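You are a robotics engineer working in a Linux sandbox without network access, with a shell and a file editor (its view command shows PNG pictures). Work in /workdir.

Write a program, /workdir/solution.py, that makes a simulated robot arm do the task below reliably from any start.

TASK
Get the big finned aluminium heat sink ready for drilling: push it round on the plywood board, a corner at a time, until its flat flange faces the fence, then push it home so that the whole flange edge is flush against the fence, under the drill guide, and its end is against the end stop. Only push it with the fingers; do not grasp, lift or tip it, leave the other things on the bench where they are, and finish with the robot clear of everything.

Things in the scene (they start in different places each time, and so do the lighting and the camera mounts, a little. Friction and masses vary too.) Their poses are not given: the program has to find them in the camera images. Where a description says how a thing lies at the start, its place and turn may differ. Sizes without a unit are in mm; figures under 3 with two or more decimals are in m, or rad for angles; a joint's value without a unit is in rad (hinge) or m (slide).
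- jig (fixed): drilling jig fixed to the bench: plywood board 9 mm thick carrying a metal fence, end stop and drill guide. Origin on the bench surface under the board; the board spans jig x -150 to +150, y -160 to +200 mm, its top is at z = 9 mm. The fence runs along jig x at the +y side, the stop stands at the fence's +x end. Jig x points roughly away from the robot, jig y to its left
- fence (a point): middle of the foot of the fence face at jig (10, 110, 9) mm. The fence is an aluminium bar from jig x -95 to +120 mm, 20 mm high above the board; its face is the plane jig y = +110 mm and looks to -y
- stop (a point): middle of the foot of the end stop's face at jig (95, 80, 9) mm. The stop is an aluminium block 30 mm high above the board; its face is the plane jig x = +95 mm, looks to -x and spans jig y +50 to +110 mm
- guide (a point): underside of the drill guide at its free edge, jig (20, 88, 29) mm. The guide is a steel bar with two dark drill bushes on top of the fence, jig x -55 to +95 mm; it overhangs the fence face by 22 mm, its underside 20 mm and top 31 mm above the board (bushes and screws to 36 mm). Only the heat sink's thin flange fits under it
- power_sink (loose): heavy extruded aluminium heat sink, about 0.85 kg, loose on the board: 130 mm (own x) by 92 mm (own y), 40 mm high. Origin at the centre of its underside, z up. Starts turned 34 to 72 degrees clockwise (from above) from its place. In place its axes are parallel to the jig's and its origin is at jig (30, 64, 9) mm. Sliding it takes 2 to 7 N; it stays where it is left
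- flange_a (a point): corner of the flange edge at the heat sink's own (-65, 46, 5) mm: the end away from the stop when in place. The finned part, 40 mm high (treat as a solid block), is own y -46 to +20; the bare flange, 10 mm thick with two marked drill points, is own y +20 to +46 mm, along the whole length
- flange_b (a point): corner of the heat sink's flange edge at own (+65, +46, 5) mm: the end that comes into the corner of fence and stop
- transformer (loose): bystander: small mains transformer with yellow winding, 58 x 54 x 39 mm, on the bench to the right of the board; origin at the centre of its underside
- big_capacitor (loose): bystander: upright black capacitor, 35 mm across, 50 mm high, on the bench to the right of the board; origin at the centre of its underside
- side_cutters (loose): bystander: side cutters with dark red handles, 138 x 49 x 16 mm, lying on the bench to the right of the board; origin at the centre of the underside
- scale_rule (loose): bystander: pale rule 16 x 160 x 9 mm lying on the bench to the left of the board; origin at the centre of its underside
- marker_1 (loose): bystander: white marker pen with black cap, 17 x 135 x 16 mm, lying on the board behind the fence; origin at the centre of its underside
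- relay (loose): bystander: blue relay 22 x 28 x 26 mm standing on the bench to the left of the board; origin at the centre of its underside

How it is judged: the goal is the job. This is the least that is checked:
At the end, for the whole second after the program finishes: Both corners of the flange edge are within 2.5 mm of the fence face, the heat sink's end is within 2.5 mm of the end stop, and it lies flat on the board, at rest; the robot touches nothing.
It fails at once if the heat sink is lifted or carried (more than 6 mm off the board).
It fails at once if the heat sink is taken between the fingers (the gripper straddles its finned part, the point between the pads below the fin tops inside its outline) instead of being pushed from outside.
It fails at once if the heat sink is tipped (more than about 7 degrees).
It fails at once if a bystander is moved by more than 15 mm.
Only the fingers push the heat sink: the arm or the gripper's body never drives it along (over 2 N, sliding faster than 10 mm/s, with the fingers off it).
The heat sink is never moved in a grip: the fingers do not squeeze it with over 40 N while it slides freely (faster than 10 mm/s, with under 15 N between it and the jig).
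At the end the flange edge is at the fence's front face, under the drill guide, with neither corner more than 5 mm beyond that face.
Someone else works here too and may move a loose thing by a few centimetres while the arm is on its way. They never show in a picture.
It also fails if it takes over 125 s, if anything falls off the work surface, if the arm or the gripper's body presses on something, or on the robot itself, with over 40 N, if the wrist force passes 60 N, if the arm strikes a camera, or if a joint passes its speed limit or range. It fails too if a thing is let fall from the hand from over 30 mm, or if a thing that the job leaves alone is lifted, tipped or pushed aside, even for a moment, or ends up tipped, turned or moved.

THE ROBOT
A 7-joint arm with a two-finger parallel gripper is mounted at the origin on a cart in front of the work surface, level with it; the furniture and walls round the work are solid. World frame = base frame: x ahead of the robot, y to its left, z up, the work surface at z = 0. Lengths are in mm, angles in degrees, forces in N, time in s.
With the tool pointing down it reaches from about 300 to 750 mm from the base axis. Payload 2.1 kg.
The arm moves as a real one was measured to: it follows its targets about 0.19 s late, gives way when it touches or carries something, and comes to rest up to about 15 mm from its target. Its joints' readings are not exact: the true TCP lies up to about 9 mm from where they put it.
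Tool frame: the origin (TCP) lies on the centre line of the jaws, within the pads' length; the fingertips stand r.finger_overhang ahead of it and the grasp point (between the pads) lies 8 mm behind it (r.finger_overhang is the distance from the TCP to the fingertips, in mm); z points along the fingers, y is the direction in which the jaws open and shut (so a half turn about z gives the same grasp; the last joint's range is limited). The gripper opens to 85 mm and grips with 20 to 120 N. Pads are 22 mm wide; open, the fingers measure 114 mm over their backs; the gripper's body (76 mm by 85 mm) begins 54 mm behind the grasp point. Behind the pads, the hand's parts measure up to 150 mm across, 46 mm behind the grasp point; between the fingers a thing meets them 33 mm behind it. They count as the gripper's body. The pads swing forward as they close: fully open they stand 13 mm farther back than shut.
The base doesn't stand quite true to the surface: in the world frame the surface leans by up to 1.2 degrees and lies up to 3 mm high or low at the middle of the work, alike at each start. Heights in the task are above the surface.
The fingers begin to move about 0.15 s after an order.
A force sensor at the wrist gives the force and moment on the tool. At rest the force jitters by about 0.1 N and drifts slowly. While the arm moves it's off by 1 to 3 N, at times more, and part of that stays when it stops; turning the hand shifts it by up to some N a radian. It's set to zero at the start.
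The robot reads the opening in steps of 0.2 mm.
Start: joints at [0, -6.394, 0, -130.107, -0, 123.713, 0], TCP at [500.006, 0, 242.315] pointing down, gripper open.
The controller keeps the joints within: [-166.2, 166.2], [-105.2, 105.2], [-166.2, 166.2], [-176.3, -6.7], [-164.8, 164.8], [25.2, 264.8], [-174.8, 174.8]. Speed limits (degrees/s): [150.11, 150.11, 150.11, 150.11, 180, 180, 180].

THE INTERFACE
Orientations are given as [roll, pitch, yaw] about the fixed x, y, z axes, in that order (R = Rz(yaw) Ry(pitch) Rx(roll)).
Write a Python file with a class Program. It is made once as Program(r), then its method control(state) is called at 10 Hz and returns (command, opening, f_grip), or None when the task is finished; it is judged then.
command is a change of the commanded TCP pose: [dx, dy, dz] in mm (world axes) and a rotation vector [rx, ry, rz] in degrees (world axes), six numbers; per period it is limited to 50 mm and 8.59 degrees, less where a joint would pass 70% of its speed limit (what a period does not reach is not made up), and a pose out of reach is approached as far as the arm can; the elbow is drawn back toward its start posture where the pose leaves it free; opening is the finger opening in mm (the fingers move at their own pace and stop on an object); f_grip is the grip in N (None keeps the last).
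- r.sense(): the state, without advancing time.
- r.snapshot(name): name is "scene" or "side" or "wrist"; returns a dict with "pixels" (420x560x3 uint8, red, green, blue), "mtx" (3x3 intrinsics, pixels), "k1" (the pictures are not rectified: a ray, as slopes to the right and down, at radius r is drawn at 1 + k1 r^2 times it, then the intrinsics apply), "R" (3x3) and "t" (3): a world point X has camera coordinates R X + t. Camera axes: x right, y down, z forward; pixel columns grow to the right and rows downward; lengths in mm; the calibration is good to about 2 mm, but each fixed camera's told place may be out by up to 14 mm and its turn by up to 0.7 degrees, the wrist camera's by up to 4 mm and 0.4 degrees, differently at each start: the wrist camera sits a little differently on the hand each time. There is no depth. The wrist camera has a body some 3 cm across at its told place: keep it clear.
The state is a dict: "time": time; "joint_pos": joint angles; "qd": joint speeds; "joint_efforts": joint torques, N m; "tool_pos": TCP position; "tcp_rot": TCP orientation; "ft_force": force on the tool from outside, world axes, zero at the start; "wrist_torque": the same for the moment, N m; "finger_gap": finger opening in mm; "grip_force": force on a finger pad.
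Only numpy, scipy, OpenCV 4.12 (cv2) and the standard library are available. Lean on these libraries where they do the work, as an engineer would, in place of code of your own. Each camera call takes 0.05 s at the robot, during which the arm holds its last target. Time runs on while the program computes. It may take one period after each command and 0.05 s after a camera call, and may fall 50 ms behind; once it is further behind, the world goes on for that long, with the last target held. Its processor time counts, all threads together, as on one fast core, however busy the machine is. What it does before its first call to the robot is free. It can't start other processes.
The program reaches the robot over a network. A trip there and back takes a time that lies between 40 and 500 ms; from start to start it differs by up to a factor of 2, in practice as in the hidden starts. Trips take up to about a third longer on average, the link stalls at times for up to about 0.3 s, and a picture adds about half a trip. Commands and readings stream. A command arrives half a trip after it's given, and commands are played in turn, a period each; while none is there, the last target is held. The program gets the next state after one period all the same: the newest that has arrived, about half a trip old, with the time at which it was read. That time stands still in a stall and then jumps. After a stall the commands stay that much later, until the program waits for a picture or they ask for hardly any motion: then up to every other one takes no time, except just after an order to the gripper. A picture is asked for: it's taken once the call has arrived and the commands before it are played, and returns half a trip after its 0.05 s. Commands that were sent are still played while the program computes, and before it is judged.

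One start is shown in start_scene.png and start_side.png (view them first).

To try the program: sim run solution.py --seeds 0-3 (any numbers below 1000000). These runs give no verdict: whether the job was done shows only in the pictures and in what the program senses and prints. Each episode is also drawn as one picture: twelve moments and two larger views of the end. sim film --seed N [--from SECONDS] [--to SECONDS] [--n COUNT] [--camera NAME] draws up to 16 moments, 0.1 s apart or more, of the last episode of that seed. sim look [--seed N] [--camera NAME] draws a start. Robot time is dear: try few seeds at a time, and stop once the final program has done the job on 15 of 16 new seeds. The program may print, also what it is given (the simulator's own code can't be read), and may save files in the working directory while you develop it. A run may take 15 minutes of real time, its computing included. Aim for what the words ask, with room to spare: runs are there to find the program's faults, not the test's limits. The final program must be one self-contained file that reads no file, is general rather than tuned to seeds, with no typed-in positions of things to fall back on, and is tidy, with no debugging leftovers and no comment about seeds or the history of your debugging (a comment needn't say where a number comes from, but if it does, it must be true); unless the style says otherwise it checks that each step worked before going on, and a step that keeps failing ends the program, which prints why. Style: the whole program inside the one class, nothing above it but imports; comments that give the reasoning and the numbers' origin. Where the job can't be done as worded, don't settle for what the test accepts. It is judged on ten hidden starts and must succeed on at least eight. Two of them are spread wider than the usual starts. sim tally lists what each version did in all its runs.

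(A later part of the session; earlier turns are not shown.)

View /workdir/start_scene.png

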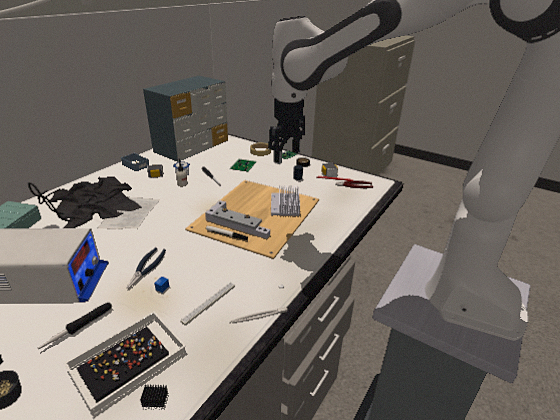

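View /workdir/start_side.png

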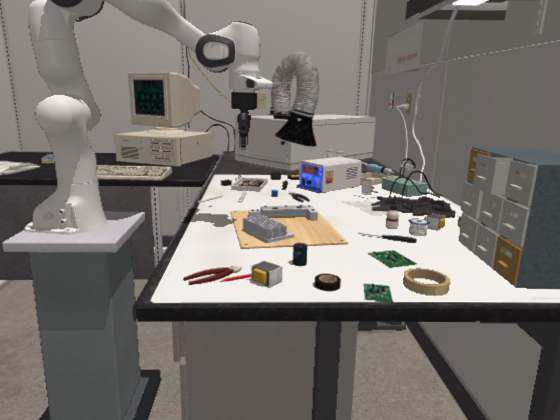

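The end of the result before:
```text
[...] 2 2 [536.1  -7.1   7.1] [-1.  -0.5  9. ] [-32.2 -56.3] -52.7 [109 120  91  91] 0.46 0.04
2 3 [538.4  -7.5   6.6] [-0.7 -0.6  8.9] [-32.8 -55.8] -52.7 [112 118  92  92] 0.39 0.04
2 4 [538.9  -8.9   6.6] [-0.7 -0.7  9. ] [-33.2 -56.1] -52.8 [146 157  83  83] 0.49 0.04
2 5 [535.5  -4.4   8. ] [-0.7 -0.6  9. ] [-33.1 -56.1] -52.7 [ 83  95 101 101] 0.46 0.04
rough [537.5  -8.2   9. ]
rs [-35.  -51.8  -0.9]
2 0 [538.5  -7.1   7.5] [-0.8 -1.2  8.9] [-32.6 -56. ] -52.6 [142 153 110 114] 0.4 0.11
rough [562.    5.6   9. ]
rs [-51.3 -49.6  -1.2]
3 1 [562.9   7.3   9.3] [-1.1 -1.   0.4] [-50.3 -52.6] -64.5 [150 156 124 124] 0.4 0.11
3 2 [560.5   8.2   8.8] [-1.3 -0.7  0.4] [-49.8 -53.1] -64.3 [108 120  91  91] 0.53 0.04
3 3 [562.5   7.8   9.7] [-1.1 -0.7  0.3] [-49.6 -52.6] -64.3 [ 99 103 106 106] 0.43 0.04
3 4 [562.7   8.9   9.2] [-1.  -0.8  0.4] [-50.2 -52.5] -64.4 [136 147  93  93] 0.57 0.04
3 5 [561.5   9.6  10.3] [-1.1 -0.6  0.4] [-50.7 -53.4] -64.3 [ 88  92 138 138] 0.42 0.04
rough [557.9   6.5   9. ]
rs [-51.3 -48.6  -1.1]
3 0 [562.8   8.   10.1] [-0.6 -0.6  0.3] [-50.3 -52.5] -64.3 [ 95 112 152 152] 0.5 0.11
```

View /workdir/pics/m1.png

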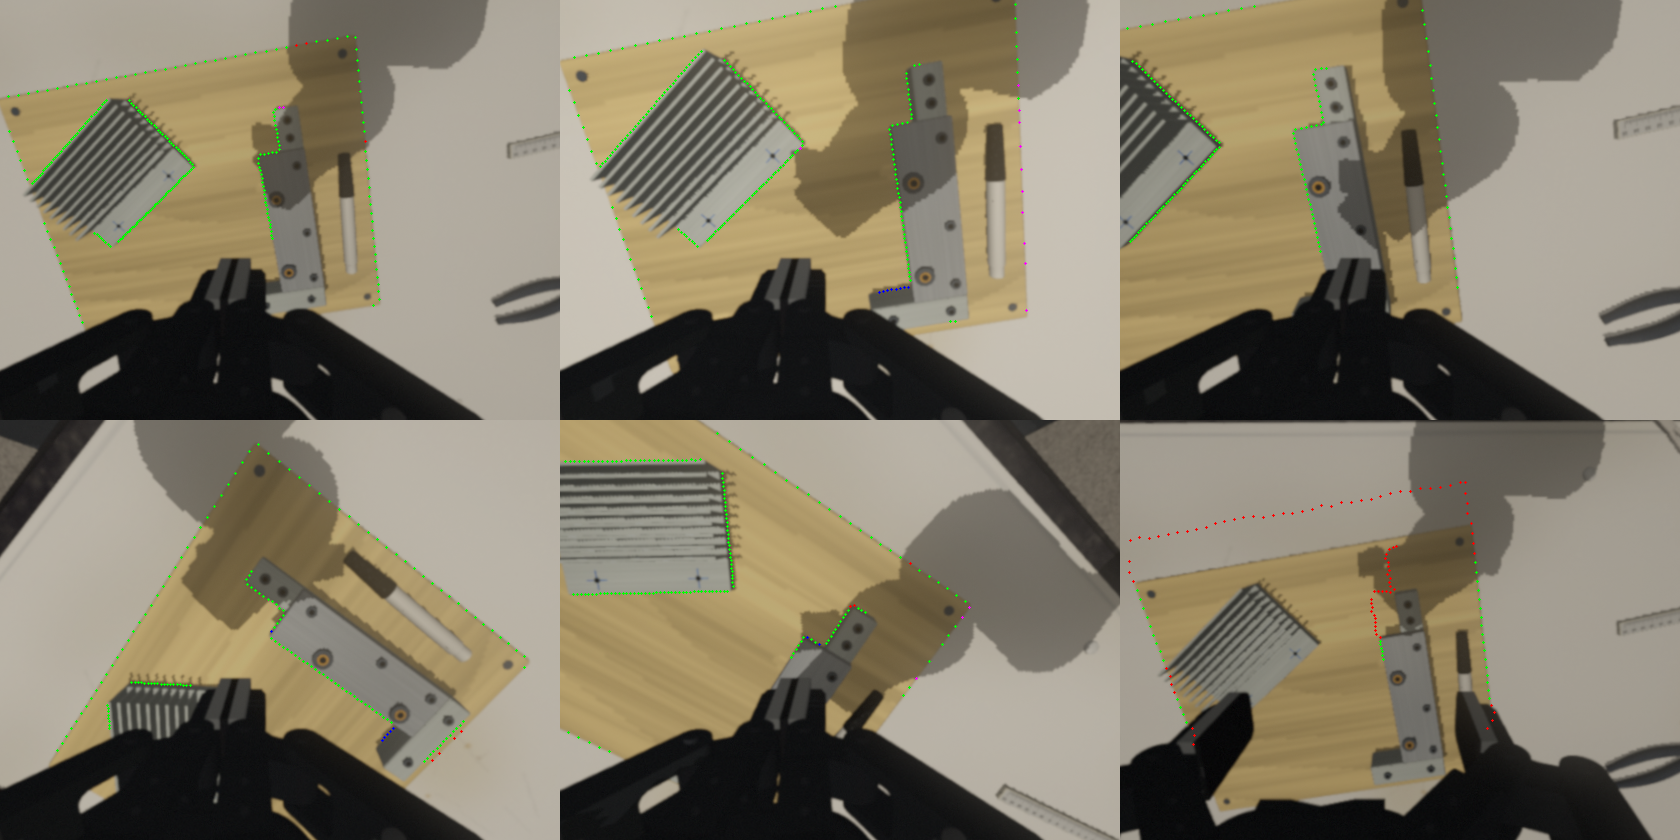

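```bash
cd /workdir; cat > solution.py <<'E'
import itertools

import cv2
import numpy as np
from scipy.ndimage import map_coordinates
from scipy.optimize import least_squares
from scipy.spatial.transform import Rotation


class Program:
    """Turns the heat sink by a corner, then pushes it to the fence and on to the stop.

    All seeing is done with the wrist camera, whose errors move with the fingers: the known
    shapes are fitted to the edges between plywood and metal. Each push is chosen from the last
    pose seen, so one that fell short, or a heat sink moved by someone else, just leads to another.

    Lengths are in mm and angles in rad. `jig` is (rotation, origin) of the jig frame, with z = 0
    raised to the top of the board; `sink` is the heat sink's (x, y, turn) in that frame.
    """

    class Failed(Exception):
        """The job can't be finished; the message says why."""

    # Boxes as (low corner, high corner), from the task's description. The backs of fence, guide
    # and stop are not given: they lie inside the IGNORED boxes, which also cover the marker pen.
    BOARD = ((-150, -160, -9), (150, 200, 0))
    FENCE = ((-95, 110, 0), (120, 135, 20))
    GUIDE = ((-55, 88, 20), (95, 135, 31))
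    STOP = ((95, 50, 0), (115, 135, 30))
    IGNORED = (((-125, 125, 0), (130, 185, 20)), ((110, 46, 0), (128, 140, 30)))
    PLATE = ((-65, -46, 0), (65, 46, 10))
    FINS = ((-65, -46, 10), (65, 20, 40))
    FLANGE_CORNERS = ((-65, 46, 0), (65, 46, 0))
    HOME = (30, 64)

    # The shut gripper's outline in the wrist picture (pixels), with room for the mount's play.
    HAND = np.array([(0, 365), (138, 290), (178, 290), (186, 256), (208, 242), (270, 242),
                     (290, 258), (290, 292), (334, 292), (548, 420), (0, 420)], np.int32)

    # Fingertip places in the jig frame for looking. SURVEY shows the whole working side of the
    # board; CHECK is closer and sees the free end of a heat sink that lies at the fence.
    SURVEY = (-25, -55, 260)
    CHECK = (-85, -25, 115)
    HOVER = 62      # fingertip height for travel: 22 above the fins
    LOW = 15        # fingertip height for pushing: low against tipping, yet clear of the board
    STANDOFF = 13   # room left between finger and heat sink on the way down
    FINGER = (14.5, 11)  # shut fingers' half size along jig x and y: (114 - 85) / 2 and 22 / 2
    SPREAD = 60     # opening for the two-finger push: both fingers well inside the 130 mm face

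    CORNER = 50         # a turning push lands 15 mm in from the corner
    CENTRE = (0, -8)    # centre of friction: the fins put it behind the middle
    RADIUS = 60         # ratio of friction moment to friction force
    SQUARE = np.radians(10)  # two fingers straighten what is left of the turn
    LANE = 14           # x at which to meet the fence: passes the stop with 16 mm to spare
    SEATED = 1.2        # largest gap accepted, half of the 2.5 mm allowed
    BLOCKED = 13        # N: above 7 N of sliding plus 3 N of sensor error
    DEADLINE = 108      # s: the last time at which a push can start and still end within 125 s

    def __init__(self, r):
        self.r = r
        self.state = r.sense()
        self.target = np.array(self.state["tool_pos"], float)
        self.yaw = np.radians(self.state["tcp_rot"][2])
        self.trim = np.zeros(6)
        self.sent = self.target.copy(), self.pointing_down(self.yaw)
        self.history = []
        self.lag = 8
        self.opening = 0
        self.contact = None
        self.surveyed = self.jig = self.sink = None
        self.steps = self.run()

    def control(self, state):
        self.state = state
        return next(self.steps, None)

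    # ------------------------------------------------------------------ the job

    def run(self):
        try:
            yield from self.find_jig()
            yield from self.survey()
            while not self.is_home():
                if self.state["time"] > self.DEADLINE:
                    raise self.Failed("out of time with gaps of %s mm" % np.round(self.gaps(), 1))
                yield from self.next_push()
            print("Heat sink home; gaps at flange a, flange b, stop: %s mm" % np.round(self.gaps(), 1))
        except self.Failed as reason:
            print("Stopped:", reason)
            if self.jig is not None:
                yield from self.rise()
                yield from self.settle()

    def gaps(self):
        """Flange corners a and b to the fence, and the heat sink's end to the stop."""
        a, b, end = self.place(self.sink, self.FLANGE_CORNERS + ((65, -14, 0),))
        return np.array([110 - a[1], 110 - b[1], 95 - max(b[0], end[0])])

    def is_home(self):
        return np.all(self.gaps() < self.SEATED) and np.all(self.gaps() > -3)

    def next_push(self):
        x, y, angle = self.sink
        gaps = self.gaps()
        beside_stop = gaps[1] < 54  # corner b is past the stop's free end, 60 mm from the fence
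        if abs(angle) > self.SQUARE:
            if self.plan_turn() is None:
                yield from self.push_along(-35)
            else:
                yield from self.push_round()
        elif not beside_stop and x - 0.25 * max(gaps[1] - 70, 0) > self.LANE + 8:
            yield from self.push_along(self.LANE - x)
        elif x < -50:  # too little of the fence to square it on
            yield from self.push_along(-15 - x)
        elif max(gaps[:2]) > (self.SEATED if gaps[2] < self.SEATED else 4):
            yield from self.push_to_fence(beside_stop)
        else:
            yield from self.push_to_stop()

    def slide(self, sink, side, slant, limit):
        """Predicts a corner push of up to `limit` mm: (poses passed, finger's displacement).

        Quasi-static pushing with an ellipsoidal friction limit surface and a finger that sticks.
        """
        arm = np.array([side * self.CORNER, -46]) - self.CENTRE
        heading = np.array([side * np.sin(slant), np.cos(slant)])
        rate = (arm[0] * heading[1] - arm[1] * heading[0]) / (self.RADIUS ** 2 + arm @ arm)
        drift = heading - rate * np.array([46, side * self.CORNER])
        poses, travel, step = [np.array(sink)], np.zeros(2), 2.0
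        while side * poses[-1][2] < 0 and step * len(poses) <= limit:
            R = self.turn(poses[-1][2])[:2, :2]
            poses.append(poses[-1] + step * np.r_[R @ drift, rate])
            travel += step * R @ heading
        return poses, travel

    def plan_turn(self):
        """The slant of the corner push that ends nearest the lane; None if all hit the stop."""
        side, options = -np.sign(self.sink[2]), []
        for slant in np.radians([-10, 0, 10, 20, 30]):  # within the fingers' friction cone
            poses, _ = self.slide(self.sink, side, slant, 400)
            corner = np.array([self.place(pose, self.FLANGE_CORNERS[1]) for pose in poses])
            if not np.any((corner[:, 0] > max(92, corner[0, 0] + 3)) & (corner[:, 1] > 45)):
                x, y, _ = poses[-1]
                options.append((abs(x - self.LANE + 5) + 2 * max(y - 25, 0) + 20 * abs(slant - 0.2), slant))
        return min(options)[1] if options else None

    def push_round(self):
        """Pushes behind one corner in short strokes, looking after each."""
        side = -np.sign(self.sink[2])
        if not (yield from self.set_down((side * self.CORNER, -46), (0, 1))):
            return
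        while self.state["time"] < self.DEADLINE:
            slant = self.plan_turn()
            if slant is None:
                break
            normal = self.turn(self.sink[2])[:, 1]
            gap = max(-46 - self.finger_on_sink()[1] - self.finger_depth(normal), 0)
            poses, travel = self.slide(self.sink, side, slant, 50)
            legs = ([gap * normal] if gap > 3 else []) + [np.r_[travel, 0]]
            blocked = False
            for leg in legs:
                blocked = blocked or (yield from self.push(leg, speed=35))
            yield from self.settle()
            before = self.sink[2]
            if not self.look(poses[-1]):
                yield from self.survey()
                return
            if (blocked or side * self.sink[2] > -0.6 * self.SQUARE or side * (self.sink[2] - before) < 0.02
                    or not 30 < side * self.finger_on_sink()[0] < 64):
                break
        yield from self.rise()

    def push_to_fence(self, beside_stop):
        """Two spread fingers on the back hold the heat sink square and can steer it sideways."""
        if not (yield from self.set_down((0, -46), (0, 1), self.SPREAD)):
            return
        x, y, _ = self.sink
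        if beside_stop:
            slope = 0.15 if self.gaps()[2] < 5 else 0  # leaning keeps the end on the stop
        else:
            slope = (self.LANE - x) / max((self.HOME[1] if x < self.LANE else 0) - y, 10)
        heading = np.array([np.clip(slope, -0.3, 0.3), 1, 0])
        distance = self.HOME[1] - 46 - self.FINGER[1] - self.finger()[1]
        blocked = yield from self.push(heading * distance, speed=35, seat=True)
        yield from self.check(self.sink + [heading[0] * (self.HOME[1] - y), self.HOME[1] - y, -self.sink[2]])

    def push_to_stop(self):
        """Pushes the free end on a line through the stop's face, so the stop squares it."""
        if not (yield from self.set_down((-65, -4), (1, 0))):
            return
        distance = self.HOME[0] - 65 - self.FINGER[0] - self.finger()[0]
        blocked = yield from self.push(np.array([1, 0.08, 0]) * distance, speed=25, seat=True)
        yield from self.check((*self.HOME, 0))

    def push_along(self, distance):
        """Shifts the heat sink along its length, to clear the stop or come before the fence."""
        side = np.sign(distance)
        if not (yield from self.set_down((-65 * side, self.CENTRE[1]), (side, 0))):
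            return
        heading = side * self.turn(self.sink[2])[:, 0]
        yield from self.push(heading * (min(abs(distance), 45) + self.STANDOFF + 4), speed=30)
        yield from self.survey()

    def set_down(self, spot, inward, opening=0):
        """Lowers the fingers outside the heat sink's own point `spot`; False if they can't be."""
        def start():
            heading = self.turn(self.sink[2]) @ [*inward, 0]
            depth = self.finger_depth(heading, opening) + self.STANDOFF
            return (self.place(self.sink, (*spot, 0)) - depth * heading)[:2]

        yield from self.rise()
        yield from self.glide((*start(), self.HOVER))
        yield from self.settle()
        # A last look from just above, in case the heat sink was moved meanwhile.
        planned = start()
        if not self.look(self.sink):
            yield from self.survey()
            return False
        if np.linalg.norm(start() - planned) > 10:
            return False
        self.opening = opening
        yield from self.glide((*start(), self.HOVER - 10))
        if opening:
            yield from self.hold(4)
        self.rest_force = np.array(self.state["ft_force"])
        # The pads swing back as they open, 13 mm at the full 85 mm and about as its square.
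        landed = yield from self.glide((*start(), self.LOW - 13 * (opening / 85) ** 2), speed=35, guarded=True)
        if landed or (yield from self.settle(guarded=True)):
            yield from self.survey()
            return False
        self.rest_force = np.array(self.state["ft_force"])
        return True

    def finger(self):
        """The shut fingertips' place in the jig frame, by the joints' readings."""
        return self.jig[0].T @ (self.state["tool_pos"] - self.jig[1]) - [0, 0, self.r.finger_overhang]

    def finger_on_sink(self):
        return self.turn(-self.sink[2]) @ (self.finger() - [self.sink[0], self.sink[1], 0])

    def finger_depth(self, heading, opening=0):
        """How far the fingers stand out from their middle in a jig direction."""
        return np.abs(heading[:2]) @ [self.FINGER[0] + opening / 2, self.FINGER[1]]

    # ------------------------------------------------------------------ moving

    @staticmethod
    def pointing_down(yaw):
        return Rotation.from_euler("xyz", [np.pi, 0, yaw])

    def tick(self):
        """One period's command towards `target` and `yaw`.

        Joint friction leaves the arm off its command, so a trim is added: the difference between
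        what was sent `lag` periods ago and where the arm is now. Along the line of travel that
        difference is mostly delay, and along a push it is the push itself, so both are left out.
        """
        self.history = self.history[-(self.lag + 3):] + [(self.target.copy(), self.yaw, *self.sent)]
        if len(self.history) > self.lag:
            _, _, position, rotation = self.history[-self.lag]
            actual = Rotation.from_euler("xyz", self.state["tcp_rot"], degrees=True)
            change = np.r_[position - self.state["tool_pos"], (rotation * actual.inv()).as_rotvec()] - self.trim
            moves = np.array([past[0] for past in self.history]) - self.target
            if self.contact is not None:
                moves = np.vstack([moves, 10 * self.contact])
            _, extent, lines = np.linalg.svd(moves, full_matrices=False)
            for line in lines[extent > 3]:
                change[:3] -= line * (line @ change[:3])
            if abs(self.yaw - self.history[0][1]) > 0.01:
                change[3:] = 0
            limit = np.array([18, 18, 18, 0.06, 0.06, 0.1])
            self.trim = np.clip(self.trim + 0.2 * change, -limit, limit)
        position = self.target + self.trim[:3]
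        rotation = Rotation.from_rotvec(self.trim[3:]) * self.pointing_down(self.yaw)
        command = np.r_[position - self.sent[0], (rotation * self.sent[1].inv()).as_rotvec(degrees=True)]
        self.sent = position, rotation
        return list(command), self.opening, 20

    def hold(self, periods):
        for _ in range(periods):
            yield self.tick()

    def pressed_from_below(self):
        return self.state["ft_force"][2] - self.rest_force[2] > 7

    def glide(self, tip, speed=130, guarded=False):
        """Takes the fingertips smoothly to a jig point; True if, guarded, they land on something.

        The hand is held a quarter turn from the jig: the jaws open along the fence, and the
        camera hangs over the heat sink during the pushes towards it.
        """
        R, origin = self.jig
        start, end = self.target, origin + R @ np.add(tip, [0, 0, self.r.finger_overhang])
        yaw, turn = self.yaw, np.arctan2(R[1, 0], R[0, 0]) - np.pi / 2 - self.yaw
        count = int(np.ceil(10 * max(np.linalg.norm(end - start) / speed, abs(turn) / 0.8, 0.4)))
        for share in 0.5 - 0.5 * np.cos(np.linspace(0, np.pi, count + 1)[1:]):
            self.target, self.yaw = start + share * (end - start), yaw + share * turn
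            yield self.tick()
            if guarded and self.pressed_from_below():
                return True
        return False

    def settle(self, guarded=False):
        """Waits for the arm to come to rest; True if, guarded, it has landed on something."""
        for count in range(self.lag + 8):
            before = self.state
            yield self.tick()
            if guarded and self.pressed_from_below():
                return True
            elapsed = self.state["time"] - before["time"]
            moved = np.linalg.norm(np.subtract(self.state["tool_pos"], before["tool_pos"]))
            if count >= self.lag and moved < 6 * elapsed:
                break
        return False

    def push(self, travel, speed, seat=False):
        """Pushes by a jig-frame displacement; True if the heat sink was blocked.

        To seat it, the push creeps over the last stretch and on beyond the expected contact, so
        that the force grows little in the time it takes to hear of it.
        """
        length = np.linalg.norm(travel)
        self.contact = self.jig[0] @ travel / max(length, 1e-6)
        done, end = 0, length + (30 if seat else 0)
        while done < end:
            step = min(0.1 * (10 if seat and done > length - 3 else speed), end - done)
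            done += step
            self.target = self.target + step * self.contact
            yield self.tick()
            if (self.rest_force - self.state["ft_force"]) @ self.contact > self.BLOCKED:
                return True
        return False

    def rise(self):
        """Backs off before going up, as a finger that rubs upwards could tip the heat sink."""
        tip = self.finger()
        if self.contact is not None:
            tip = tip - 12 * self.jig[0].T @ self.contact
            yield from self.glide(tip, speed=50)
            yield from self.hold(2)
            self.contact = None
        tip = self.jig[0].T @ (self.target - self.jig[1]) - [0, 0, self.r.finger_overhang]
        if tip[2] < self.HOVER - 3:
            yield from self.glide((*tip[:2], self.HOVER), speed=80)
            yield from self.hold(2)
        self.opening = 0

    # ------------------------------------------------------------------ looking

    def snapshot(self):
        """A rectified wrist picture, sorted into plywood and everything else."""
        shot = self.r.snapshot("wrist")
        self.state = self.r.sense()
        self.history = [(self.target.copy(), self.yaw, *self.sent)] * (self.lag + 3)
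        rgb = cv2.undistort(shot["pixels"], shot["mtx"], np.array([shot["k1"], 0, 0, 0])).astype(np.float32)
        usable = np.zeros(rgb.shape[:2], np.uint8)
        usable[3:-3, 3:-3] = 1
        cv2.fillPoly(usable, [self.HAND], 0)
        # (red - blue) / (red + blue) tells wood from grey in light and in shadow alike. The light's
        # colour shifts both, so their two levels are found in each picture.
        warm, level = rgb[..., 0] - rgb[..., 2], rgb[..., 0] + rgb[..., 2] + 8
        ratio = cv2.blur(warm, (3, 3)) / cv2.blur(level, (3, 3))
        values = ratio[usable > 0][::7]
        grey, wood = np.percentile(values, [5, 95])
        for _ in range(4):
            split = (grey + wood) / 2
            grey, wood = np.median(values[values <= split]), np.median(values[values >= split])
        share = (ratio - grey) / (wood - grey + 1e-6)
        return dict(K=shot["mtx"], R=shot["R"], t=shot["t"], usable=usable, share=share,
                    wood=(share > 0.5) & (usable > 0), amount=warm - grey * level)

    def find_jig(self):
        """A first idea of the jig from the start pose; also times the link."""
        trips = []
        for _ in range(2):
            before = self.state["time"]
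            view = self.snapshot()
            yield self.tick()
            trips.append((self.state["time"] - before - 0.15) / 1.5)
        # A command shows in the readings one trip plus the arm's 0.19 s and a period later.
        self.lag = int(np.clip(round((min(trips) + 0.3) / 0.1), 4, 9))
        self.jig, _ = self.locate_jig(view)
        if self.jig is None:
            raise self.Failed("no plywood board in view")

    def survey(self):
        """Finds jig and heat sink afresh from above, from other spots if the first won't do."""
        yield from self.rise()
        for shift in ((0, 0, 0), (0, 0, 0), (-50, -30, 30), (40, 20, 30)):
            yield from self.glide(np.add(self.SURVEY, shift))
            yield from self.settle()
            view = self.snapshot()
            jig, agreement = self.locate_jig(view)
            if jig is None:
                continue
            self.jig = jig
            guess = self.locate_sink(view, jig) if agreement > 0.6 else None
            if guess is not None:
                jig, sink, counts = self.fit(view, jig, (10, 10, 5, 0.02, 0.02, 0.05), guess, (14, 8, 4, 2))
                if np.all(counts[:, 0] > 0.7 * counts[:, 1]):
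                    self.surveyed = self.jig = jig
                    self.sink = sink
                    return
        raise self.Failed("could not make out the jig and the heat sink")

    def look(self, guess, least=0):
        """Refits the poses from where the hand is; False if the picture doesn't bear them out.

        The heat sink's long edges and its ends must each agree, with `least` points or more.
        """
        # The joints' errors shift the jig by a few mm from one arm posture to the next.
        jig, sink, counts = self.fit(self.snapshot(), self.surveyed, (3, 3, 2, 0.007, 0.007, 0.007),
                                     guess, (40, 24, 12, 6, 3, 2))
        if np.any(counts[1:, 0] < np.maximum(0.75 * counts[1:, 1] - 2, least)) or counts[1:, 0].sum() < 10:
            return False
        self.jig, self.sink = jig, sink
        return True

    def check(self, expected):
        """Lifts the hand clear and measures where a push has left the heat sink."""
        yield from self.rise()
        yield from self.glide(self.CHECK)
        yield from self.settle()
        if not self.look(expected, least=6):
            yield from self.survey()

    def locate_jig(self, view):
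        """(jig pose, share of its outline that agrees) from the largest patch of plywood."""
        patch = self.largest(np.uint8(view["wood"]), 5)
        if patch is None:
            return None, 0
        outline = cv2.convexHull(cv2.findNonZero(patch))[:, 0]
        flat = self.unproject(view, (np.eye(3), np.zeros(3)), outline, 9)
        angle = cv2.minAreaRect(np.float32(flat[:, :2]))[2]
        R = self.turn(np.radians((angle + 45) % 90 - 45))  # jig x points roughly away from the robot
        # Part of the board may be out of sight, so each corner of the patch is tried as the true one.
        low, high = (flat @ R).min(axis=0) - self.BOARD[0], (flat @ R).max(axis=0) - self.BOARD[1]
        best, best_counts = None, (-1, 1)
        for x, y in itertools.product(*({round(low[i] / 20) * 20, round(high[i] / 20) * 20} for i in (0, 1))):
            jig, _, counts = self.fit(view, (R, R @ [x, y, 9]), (30, 30, 5, 0.02, 0.02, 0.2), None, (25, 10, 4))
            if counts[0, 0] > best_counts[0]:
                best, best_counts = jig, counts[0]
        return best, best_counts[0] / max(best_counts[1], 1)

    def locate_sink(self, view, jig):
        """The pose whose silhouette best covers the largest grey patch on the open board."""
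        board = cv2.erode(np.uint8(self.draw_jig(view, jig) == 1), np.ones((7, 7), np.uint8)) & view["usable"]
        patch = self.largest(board & ~view["wood"], 7)
        if patch is None:
            return None

        def middle(mask):
            m = cv2.moments(mask, True)
            return self.unproject(view, jig, np.array([[m["m10"], m["m01"]]]) / max(m["m00"], 1), 20)[0, :2]

        seen, best, best_overlap = middle(patch), None, 0.7
        for angle in np.radians(np.arange(-110, 50, 6)):  # the start's range and home, with margins
            sink = np.r_[seen, angle]
            for _ in range(4):
                drawn = np.zeros_like(board)
                for box in (self.PLATE, self.FINS):
                    self.paint(drawn, view, jig, box, 1, sink)
                drawn &= board
                sink[:2] += seen - middle(drawn)
            overlap = np.count_nonzero(drawn & patch) / np.count_nonzero(drawn | patch)
            if overlap > best_overlap:
                best, best_overlap = sink, overlap
        return best

    @staticmethod
    def largest(mask, thinnest):
        opened = cv2.morphologyEx(mask, cv2.MORPH_OPEN, np.ones((thinnest, thinnest), np.uint8))
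        count, labels, stats, _ = cv2.connectedComponentsWithStats(opened)
        return np.uint8(labels == 1 + np.argmax(stats[1:, cv2.CC_STAT_AREA])) if count > 1 else None

    def fit(self, view, prior, spread, guess, reaches):
        """Fits the jig (six freedoms, within `spread` of `prior`) and the heat sink to the edges.

        Edges are sought within each of `reaches` pixels in turn. Returns both poses and the counts
        (agreeing, expected) of points on the jig, the heat sink's long edges and its ends.
        """
        sigma = np.r_[spread, 20, 20, 0.3]

        def poses(x):
            jig = prior[0] @ Rotation.from_rotvec(x[3:6]).as_matrix(), prior[1] + x[:3]
            return jig, None if guess is None else guess + x[6:]

        def misfit(x, rows):
            jig, sink = poses(x)
            points = rows[:, :3]
            if sink is not None:
                points = np.where(rows[:, 7:8] > 0, self.place(sink, points), points)
            return np.sum((self.project(view, jig, points) - rows[:, 3:5]) * rows[:, 5:7], axis=1)

        x = np.zeros(9)
        for reach in reaches:
            expected = self.match(view, *poses(x), reach)
            rows = expected[expected[:, 8] > 0]
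            for _ in range(2):  # reweighting takes the pull out of false matches
                weight = 0.5 / np.hypot(1, misfit(x, rows) / max(reach / 4, 0.7))
                x = least_squares(lambda x: np.r_[weight * misfit(x, rows), x / sigma], x,
                                  x_scale=sigma, method="lm", max_nfev=40).x
        agree = (expected[:, 8] > 0) & (np.abs(misfit(x, expected)) < 2)
        counts = [(np.sum(agree[expected[:, 7] == kind]), np.sum(expected[:, 7] == kind)) for kind in range(3)]
        return *poses(x), np.array(counts)

    def match(self, view, jig, sink, reach):
        """Pairs model points that should stand against plywood with edges in the picture.

        Rows: point (3), pixel (2), normal towards the wood (2), kind as in `fit`, whether found.
        The ends of the fins are a comb, not an edge, and are left out.
        """
        canvas, fixed = self.draw_jig(view, jig), np.zeros(3)
        parts = [(self.BOARD, 10, fixed), (self.FENCE, 4, fixed), (self.GUIDE, 4, fixed), (self.STOP, 4, fixed)]
        if sink is not None:
            for box in (self.PLATE, self.FINS):
                parts.append((box, 3, sink))
                self.paint(canvas, view, jig, box, 2, sink)
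        canvas[view["usable"] == 0] = 3
        offsets = np.arange(-reach - 3, reach + 3.1, 0.5)
        rows = [np.zeros((0, 9))]
        for box, spacing, pose in parts:
            eye = self.turn(-pose[2]) @ (self.eye(view, jig) - [pose[0], pose[1], 0])
            middle = self.project(view, jig, self.place(pose, [np.mean(box, axis=0)]))
            for axis in (0,) if box is self.FINS else (0, 1):
                points = self.rim(box, eye, axis, spacing)
                at = self.project(view, jig, self.place(pose, points))
                along = self.project(view, jig, self.place(pose, points + np.eye(3)[axis])) - at
                normal = along[:, ::-1] * [1, -1] / (np.linalg.norm(along, axis=1, keepdims=True) + 1e-9)
                normal *= np.sign(np.sum(normal * (at - middle), axis=1, keepdims=True))
                if box is self.BOARD:
                    normal = -normal
                labels = self.across(canvas, at, normal, np.array([-3, 1.5, 3, 5]), 0, 3)
                keep = np.all(labels == [0 if box is self.BOARD else 2, 1, 1, 1], axis=1)
                if not keep.any():
                    continue
                points, at, normal = points[keep], at[keep], normal[keep]
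                # The nearest clear step from grey to wood ...
                share = np.clip(self.across(view["share"], at, normal, offsets), 0, 1)
                rise = (share[:, 12:] - share[:, :-12] + share[:, 8:-4] - share[:, 4:-8]) / 2
                rise *= self.across(view["usable"], at, normal, offsets[6:-6], 0)
                peak = np.argmax(rise - 0.3 * np.abs(offsets[6:-6]) / (reach + 10), axis=1)
                found = rise[np.arange(len(at)), peak] > 0.6
                at = at + normal * offsets[6:-6][peak, None]
                # ... placed within the pixel by the amount of wood, which mixes linearly in the blur.
                amount = self.across(view["amount"], at, normal, np.linspace(-3, 3, 13))
                low, high = amount[:, :2].mean(axis=1)[:, None], amount[:, -2:].mean(axis=1)[:, None]
                filled = np.clip((amount - low) / np.maximum(high - low, 1), 0, 1)
                at = at + normal * (3 - 0.5 * (filled[:, 1:] + filled[:, :-1]).sum(axis=1) / 2)[:, None]
                rows.append(np.c_[points, at, normal, np.full(len(at), 0 if pose is fixed else 1 + axis), found])
        return np.vstack(rows)

    @staticmethod
    def across(image, at, normal, distances, order=1, outside=0):
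        """Samples of an image along each point's normal."""
        line = at[:, None] + normal[:, None] * distances[:, None]
        return map_coordinates(image, [line[..., 1], line[..., 0]], order=order, cval=outside)

    @staticmethod
    def rim(box, eye, axis, spacing):
        """Points on a box's edges along `axis` that part a face seen from `eye` from a hidden one."""
        b, c = (axis + 1) % 3, (axis + 2) % 3
        run = np.arange(box[0][axis] + 2.5, box[1][axis] - 2, spacing)
        edges = [np.zeros((0, 3))]
        for i, j in itertools.product((0, 1), (0, 1)):
            if ((eye[b] > box[i][b]) == i) != ((eye[c] > box[j][c]) == j):
                edge = np.zeros((len(run), 3))
                edge[:, axis], edge[:, b], edge[:, c] = run, box[i][b], box[j][c]
                edges.append(edge)
        return np.vstack(edges)

    def draw_jig(self, view, jig):
        """The expected picture: 0 off the board, 1 bare plywood, 2 something on it."""
        canvas = np.zeros_like(view["usable"])
        self.paint(canvas, view, jig, self.BOARD, 1)
        for box in (self.FENCE, self.GUIDE, self.STOP, *self.IGNORED):
            self.paint(canvas, view, jig, box, 2)
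        return canvas

    def paint(self, canvas, view, jig, box, value, pose=(0, 0, 0)):
        corners = self.project(view, jig, self.place(pose, list(itertools.product(*zip(*box)))))
        cv2.fillConvexPoly(canvas, cv2.convexHull(np.int32(np.round(corners * 16))), value, shift=4)

    # ------------------------------------------------------------------ geometry

    @staticmethod
    def turn(angle):
        c, s = np.cos(angle), np.sin(angle)
        return np.array([[c, -s, 0], [s, c, 0], [0, 0, 1.0]])

    def place(self, pose, points):
        """A thing's own points in the jig frame."""
        return np.asarray(points, float) @ self.turn(pose[2]).T + [pose[0], pose[1], 0]

    @staticmethod
    def project(view, jig, points):
        camera = (points @ jig[0].T + jig[1]) @ view["R"].T + view["t"]
        return (camera @ view["K"].T)[:, :2] / np.maximum(camera[:, 2:], 1)

    @staticmethod
    def eye(view, jig):
        """The camera's place in the jig frame."""
        return jig[0].T @ (-view["R"].T @ view["t"] - jig[1])

    def unproject(self, view, jig, pixels, height):
        """Where the rays through pixels meet a height in the jig frame."""
        rays = np.c_[pixels, np.ones(len(pixels))] @ np.linalg.inv(view["K"]).T @ view["R"] @ jig[0]
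        eye = self.eye(view, jig)
        return eye + rays * ((height - eye[2]) / rays[:, 2:])
E
cat > dev/wrap.txt <<'E'

import pickle, os, time as _time
Base = Program
class Rec:
    def __init__(s, r): s.r=r; s.finger_overhang=r.finger_overhang; s.shots=[]
    def sense(s): return s.r.sense()
    def snapshot(s,n):
        p=s.r.snapshot(n); s.shots.append([p,s.r.sense(),None]); return p
class Program(Base):
    def __init__(s, r):
        s.log=[]; s.phase=''; np.set_printoptions(precision=1,suppress=True,linewidth=200)
        Base.__init__(s, Rec(r))
    def control(s, st):
        c=Base.control(s,st)
        s.log.append((dict(st),s.target.copy(),s.sent[0].copy(),s.jig,s.phase,s.contact,s.opening))
        if c is None:
            tag='%d'%os.getpid(); pickle.dump((s.r.shots,s.log),open('/workdir/data/r_%s.pkl'%tag,'wb'))
            low=[(l[3][0].T@(l[0]['tool_pos']-l[3][1]))[2]-11+13*(l[0]['finger_gap']/85)**2 for l in s.log if l[3] is not None]
            print('tag',tag,'lag',s.lag,'lowest tip %.1f'%min(low))
        return c
    def say(s,*a): print('%6.1f'%s.state['time'],*a)
    def fit(s,view,prior,spread,guess,reaches):
        j,k,c=Base.fit(s,view,prior,spread,guess,reaches)
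        if k is not None:
            s.r.shots[-1][2]=(j,k,guess)
            f=j[0].T@(s.state['tool_pos']-j[1])-[0,0,11]
            s.say('  fit',np.r_[k[:2],np.degrees(k[2])],'guess',np.r_[guess[:2],np.degrees(guess[2])],c.ravel(),'jig',j[1],'tip',f,'own',(s.turn(-k[2])@(f-[k[0],k[1],0]))[:2])
        return j,k,c
def _wrap(name):
    def f(s,*a,**k):
        old=s.phase; s.phase=name
        if name!='push': s.say(name,*a)
        v=yield from getattr(Base,name)(s,*a,**k)
        if name=='push': s.say('  push',a[0],'blocked' if v else '', 'F',s.jig[0].T@(s.rest_force-s.state['ft_force']),'tip',s.finger())
        s.phase=old
        return v
    setattr(Program,name,f)
for _n in 'survey push_round push_to_fence push_to_stop push_along push'.split(): _wrap(_n)
E
cat > dev/touch.txt <<'E'
def _run(s):
    yield from s.find_jig(); yield from s.survey()
    for op in (0,60):
        s.opening=op
        yield from s.glide((90,-90,62)); yield from s.settle()
        yield from s.glide((90,-90,12)); yield from s.settle()
        f0=np.array(s.state['ft_force']); s.contact=np.array([0,0,-1.])
        for i in range(70):
            s.target=s.target+[0,0,-.6]; yield s.tick()
            F=s.state['ft_force']-f0
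            if i%3==0: s.say(op,s.finger(),'cmd z',round(s.sent[0][2]-s.jig[1][2]-11,1),F)
            if F[2]>14: break
        s.contact=None
        yield from s.rise()
Program.run=_run
E
cat solution.py dev/wrap.txt dev/touch.txt > dev/touch.py; sim run dev/touch.py --seeds 1
```

```text
seed 1: ran (29.61 s, 0.13 s of it while the program computed)
  peaks (forces smoothed over 0.04 s; joint_speed as a share of its limit): {'wrist_N': 14.29, 'joint_speed': 0.32}
  printed:
       1.1 survey
       4.2   fit [-54.6 -62.  -56.2] guess [-54.9 -61.6 -56. ] [113 137  79  79  17  17] jig [598.3 -82.9   6.8] tip [-15.8 -55.3 261.1] own [16.  35.9]
       8.6 0 [ 92.3 -89.8  11.7] cmd z 18.3 [ 0.1 -0.2 -0.2]
       9.0 0 [ 92.3 -89.8  11.7] cmd z 16.5 [-0.1 -0.1 -0.1]
       9.2 0 [ 92.3 -89.9  11.7] cmd z 14.7 [ 0.1 -0.  -0.1]
       9.6 0 [ 92.3 -89.9  11.7] cmd z 12.9 [ 0.  -0.1 -0. ]
       9.9 0 [ 92.3 -89.9  11.7] cmd z 11.1 [-0.1 -0.  -0.1]
      10.2 0 [ 91.8 -89.7  11.2] cmd z 9.3 [ 0.  -0.   0.3]
      10.4 0 [ 90.7 -89.2  10. ] cmd z 7.5 [ 0.1 -0.2  0.1]
      10.8 0 [ 89.7 -88.9   8.2] cmd z 5.7 [-0.   0.  -0.3]
      11.1 0 [ 89.4 -89.    6.3] cmd z 3.9 [-0.1 -0.   0.1]
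      11.3 0 [ 89.4 -89.3   4.6] cmd z 2.1 [ 0.3  0.1 -0.1]
      11.7 0 [ 89.4 -89.6   2.8] cmd z 0.3 [ 0.1 -0.3 -0.1]
      12.0 0 [ 89.4 -89.7   0.9] cmd z -1.5 [ 0.3 -0.3  0.1]
      12.3 0 [ 89.4 -89.7   0.3] cmd z -3.3 [-0.5  0.2  1.3]
      12.5 0 [ 89.4 -89.8   0.3] cmd z -5.1 [-0.7  0.2  2.1]
      12.9 0 [ 89.4 -89.7   0.3] cmd z -6.9 [-0.9  0.2  3.1]
      13.2 0 [ 89.4 -89.7   0.2] cmd z -8.7 [-1.2  0.3  4. ]
      13.5 0 [ 89.4 -89.7   0.2] cmd z -10.5 [-1.4  0.3  5.2]
      13.8 0 [ 89.4 -89.7   0.1] cmd z -12.3 [-1.8  0.4  6.1]
      14.1 0 [ 89.4 -89.7   0.1] cmd z -14.1 [-2.1  0.5  7. ]
      14.4 0 [ 89.3 -89.7   0.1] cmd z -15.9 [-2.4  0.5  8. ]
      14.7 0 [ 89.3 -89.7   0. ] cmd z -17.7 [-2.7  0.6  9.1]
      15.0 0 [ 89.3 -89.7  -0. ] cmd z -19.5 [-3.   0.7 10. ]
      15.3 0 [ 89.3 -89.7  -0. ] cmd z -21.3 [-3.3  0.7 11. ]
      15.5 0 [ 89.3 -89.7  -0.1] cmd z -23.1 [-3.6  0.8 11.9]
      19.6 60 [ 77.9 -84.8  15.5] cmd z 20.3 [ 0.1  0.1 -0.3]
      19.9 60 [ 81.  -86.3  16.7] cmd z 18.5 [ 0.1 -0.  -0.2]
      20.2 60 [ 83.7 -87.5  17.8] cmd z 16.7 [-0.1  0.4  0. ]
      20.5 60 [ 85.9 -88.6  17.3] cmd z 14.9 [ 0.3  0.1 -0.4]
      20.8 60 [ 87.9 -89.5  15. ] cmd z 13.1 [0.1 0.  0.1]
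      21.1 60 [ 89.5 -90.1  13.3] cmd z 11.3 [0.  0.1 0. ]
      21.3 60 [ 90.3 -90.4  11.7] cmd z 9.5 [-0.   0.1 -0.1]
      21.7 60 [ 90.6 -90.6   9.6] cmd z 7.7 [0.1 0.2 0.2]
      22.0 60 [ 90.5 -90.5   7.8] cmd z 5.9 [ 0.   0.1 -0.1]
      22.2 60 [ 90.4 -90.4   6.1] cmd z 4.1 [0.4 0.2 0. ]
      22.6 60 [ 90.2 -90.4   4.3] cmd z 2.3 [0.2 0.1 0. ]
      22.9 60 [ 90.1 -90.3   2.5] cmd z 0.5 [0.4 0.3 0.3]
      23.1 60 [ 90.  -90.3   0.9] cmd z -1.3 [ 0.   0.2 -0.1]
      23.5 60 [ 89.9 -90.2  -1.1] cmd z -3.1 [0.3 0.1 0.1]
      23.8 60 [ 89.7 -90.1  -2.8] cmd z -4.9 [0.2 0.2 0.2]
      24.1 60 [ 89.6 -90.1  -4.5] cmd z -6.7 [-0.8  0.5  2.1]
      24.4 60 [ 89.6 -90.1  -4.5] cmd z -8.5 [-0.7  0.3  1.7]
      24.6 60 [ 89.6 -90.1  -4.6] cmd z -10.3 [-0.8  0.5  2.3]
      24.9 60 [ 89.6 -90.1  -4.6] cmd z -12.1 [-1.2  0.5  3.2]
      25.3 60 [ 89.6 -90.1  -4.7] cmd z -13.9 [-1.6  0.3  4.5]
      25.6 60 [ 89.6 -90.1  -4.7] cmd z -15.7 [-2.   0.4  5.3]
      25.9 60 [ 89.6 -90.   -4.8] cmd z -17.5 [-2.5  0.6  6.3]
      26.2 60 [ 89.6 -90.   -4.8] cmd z -19.3 [-2.9  0.6  7.4]
      26.5 60 [ 89.6 -90.   -4.9] cmd z -21.1 [-3.2  0.5  8.4]
    tag 1094 lag 5 lowest tip -0.1
seed 1 drawn, picture: /workdir/pics/film_5_1.png
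1 run
```

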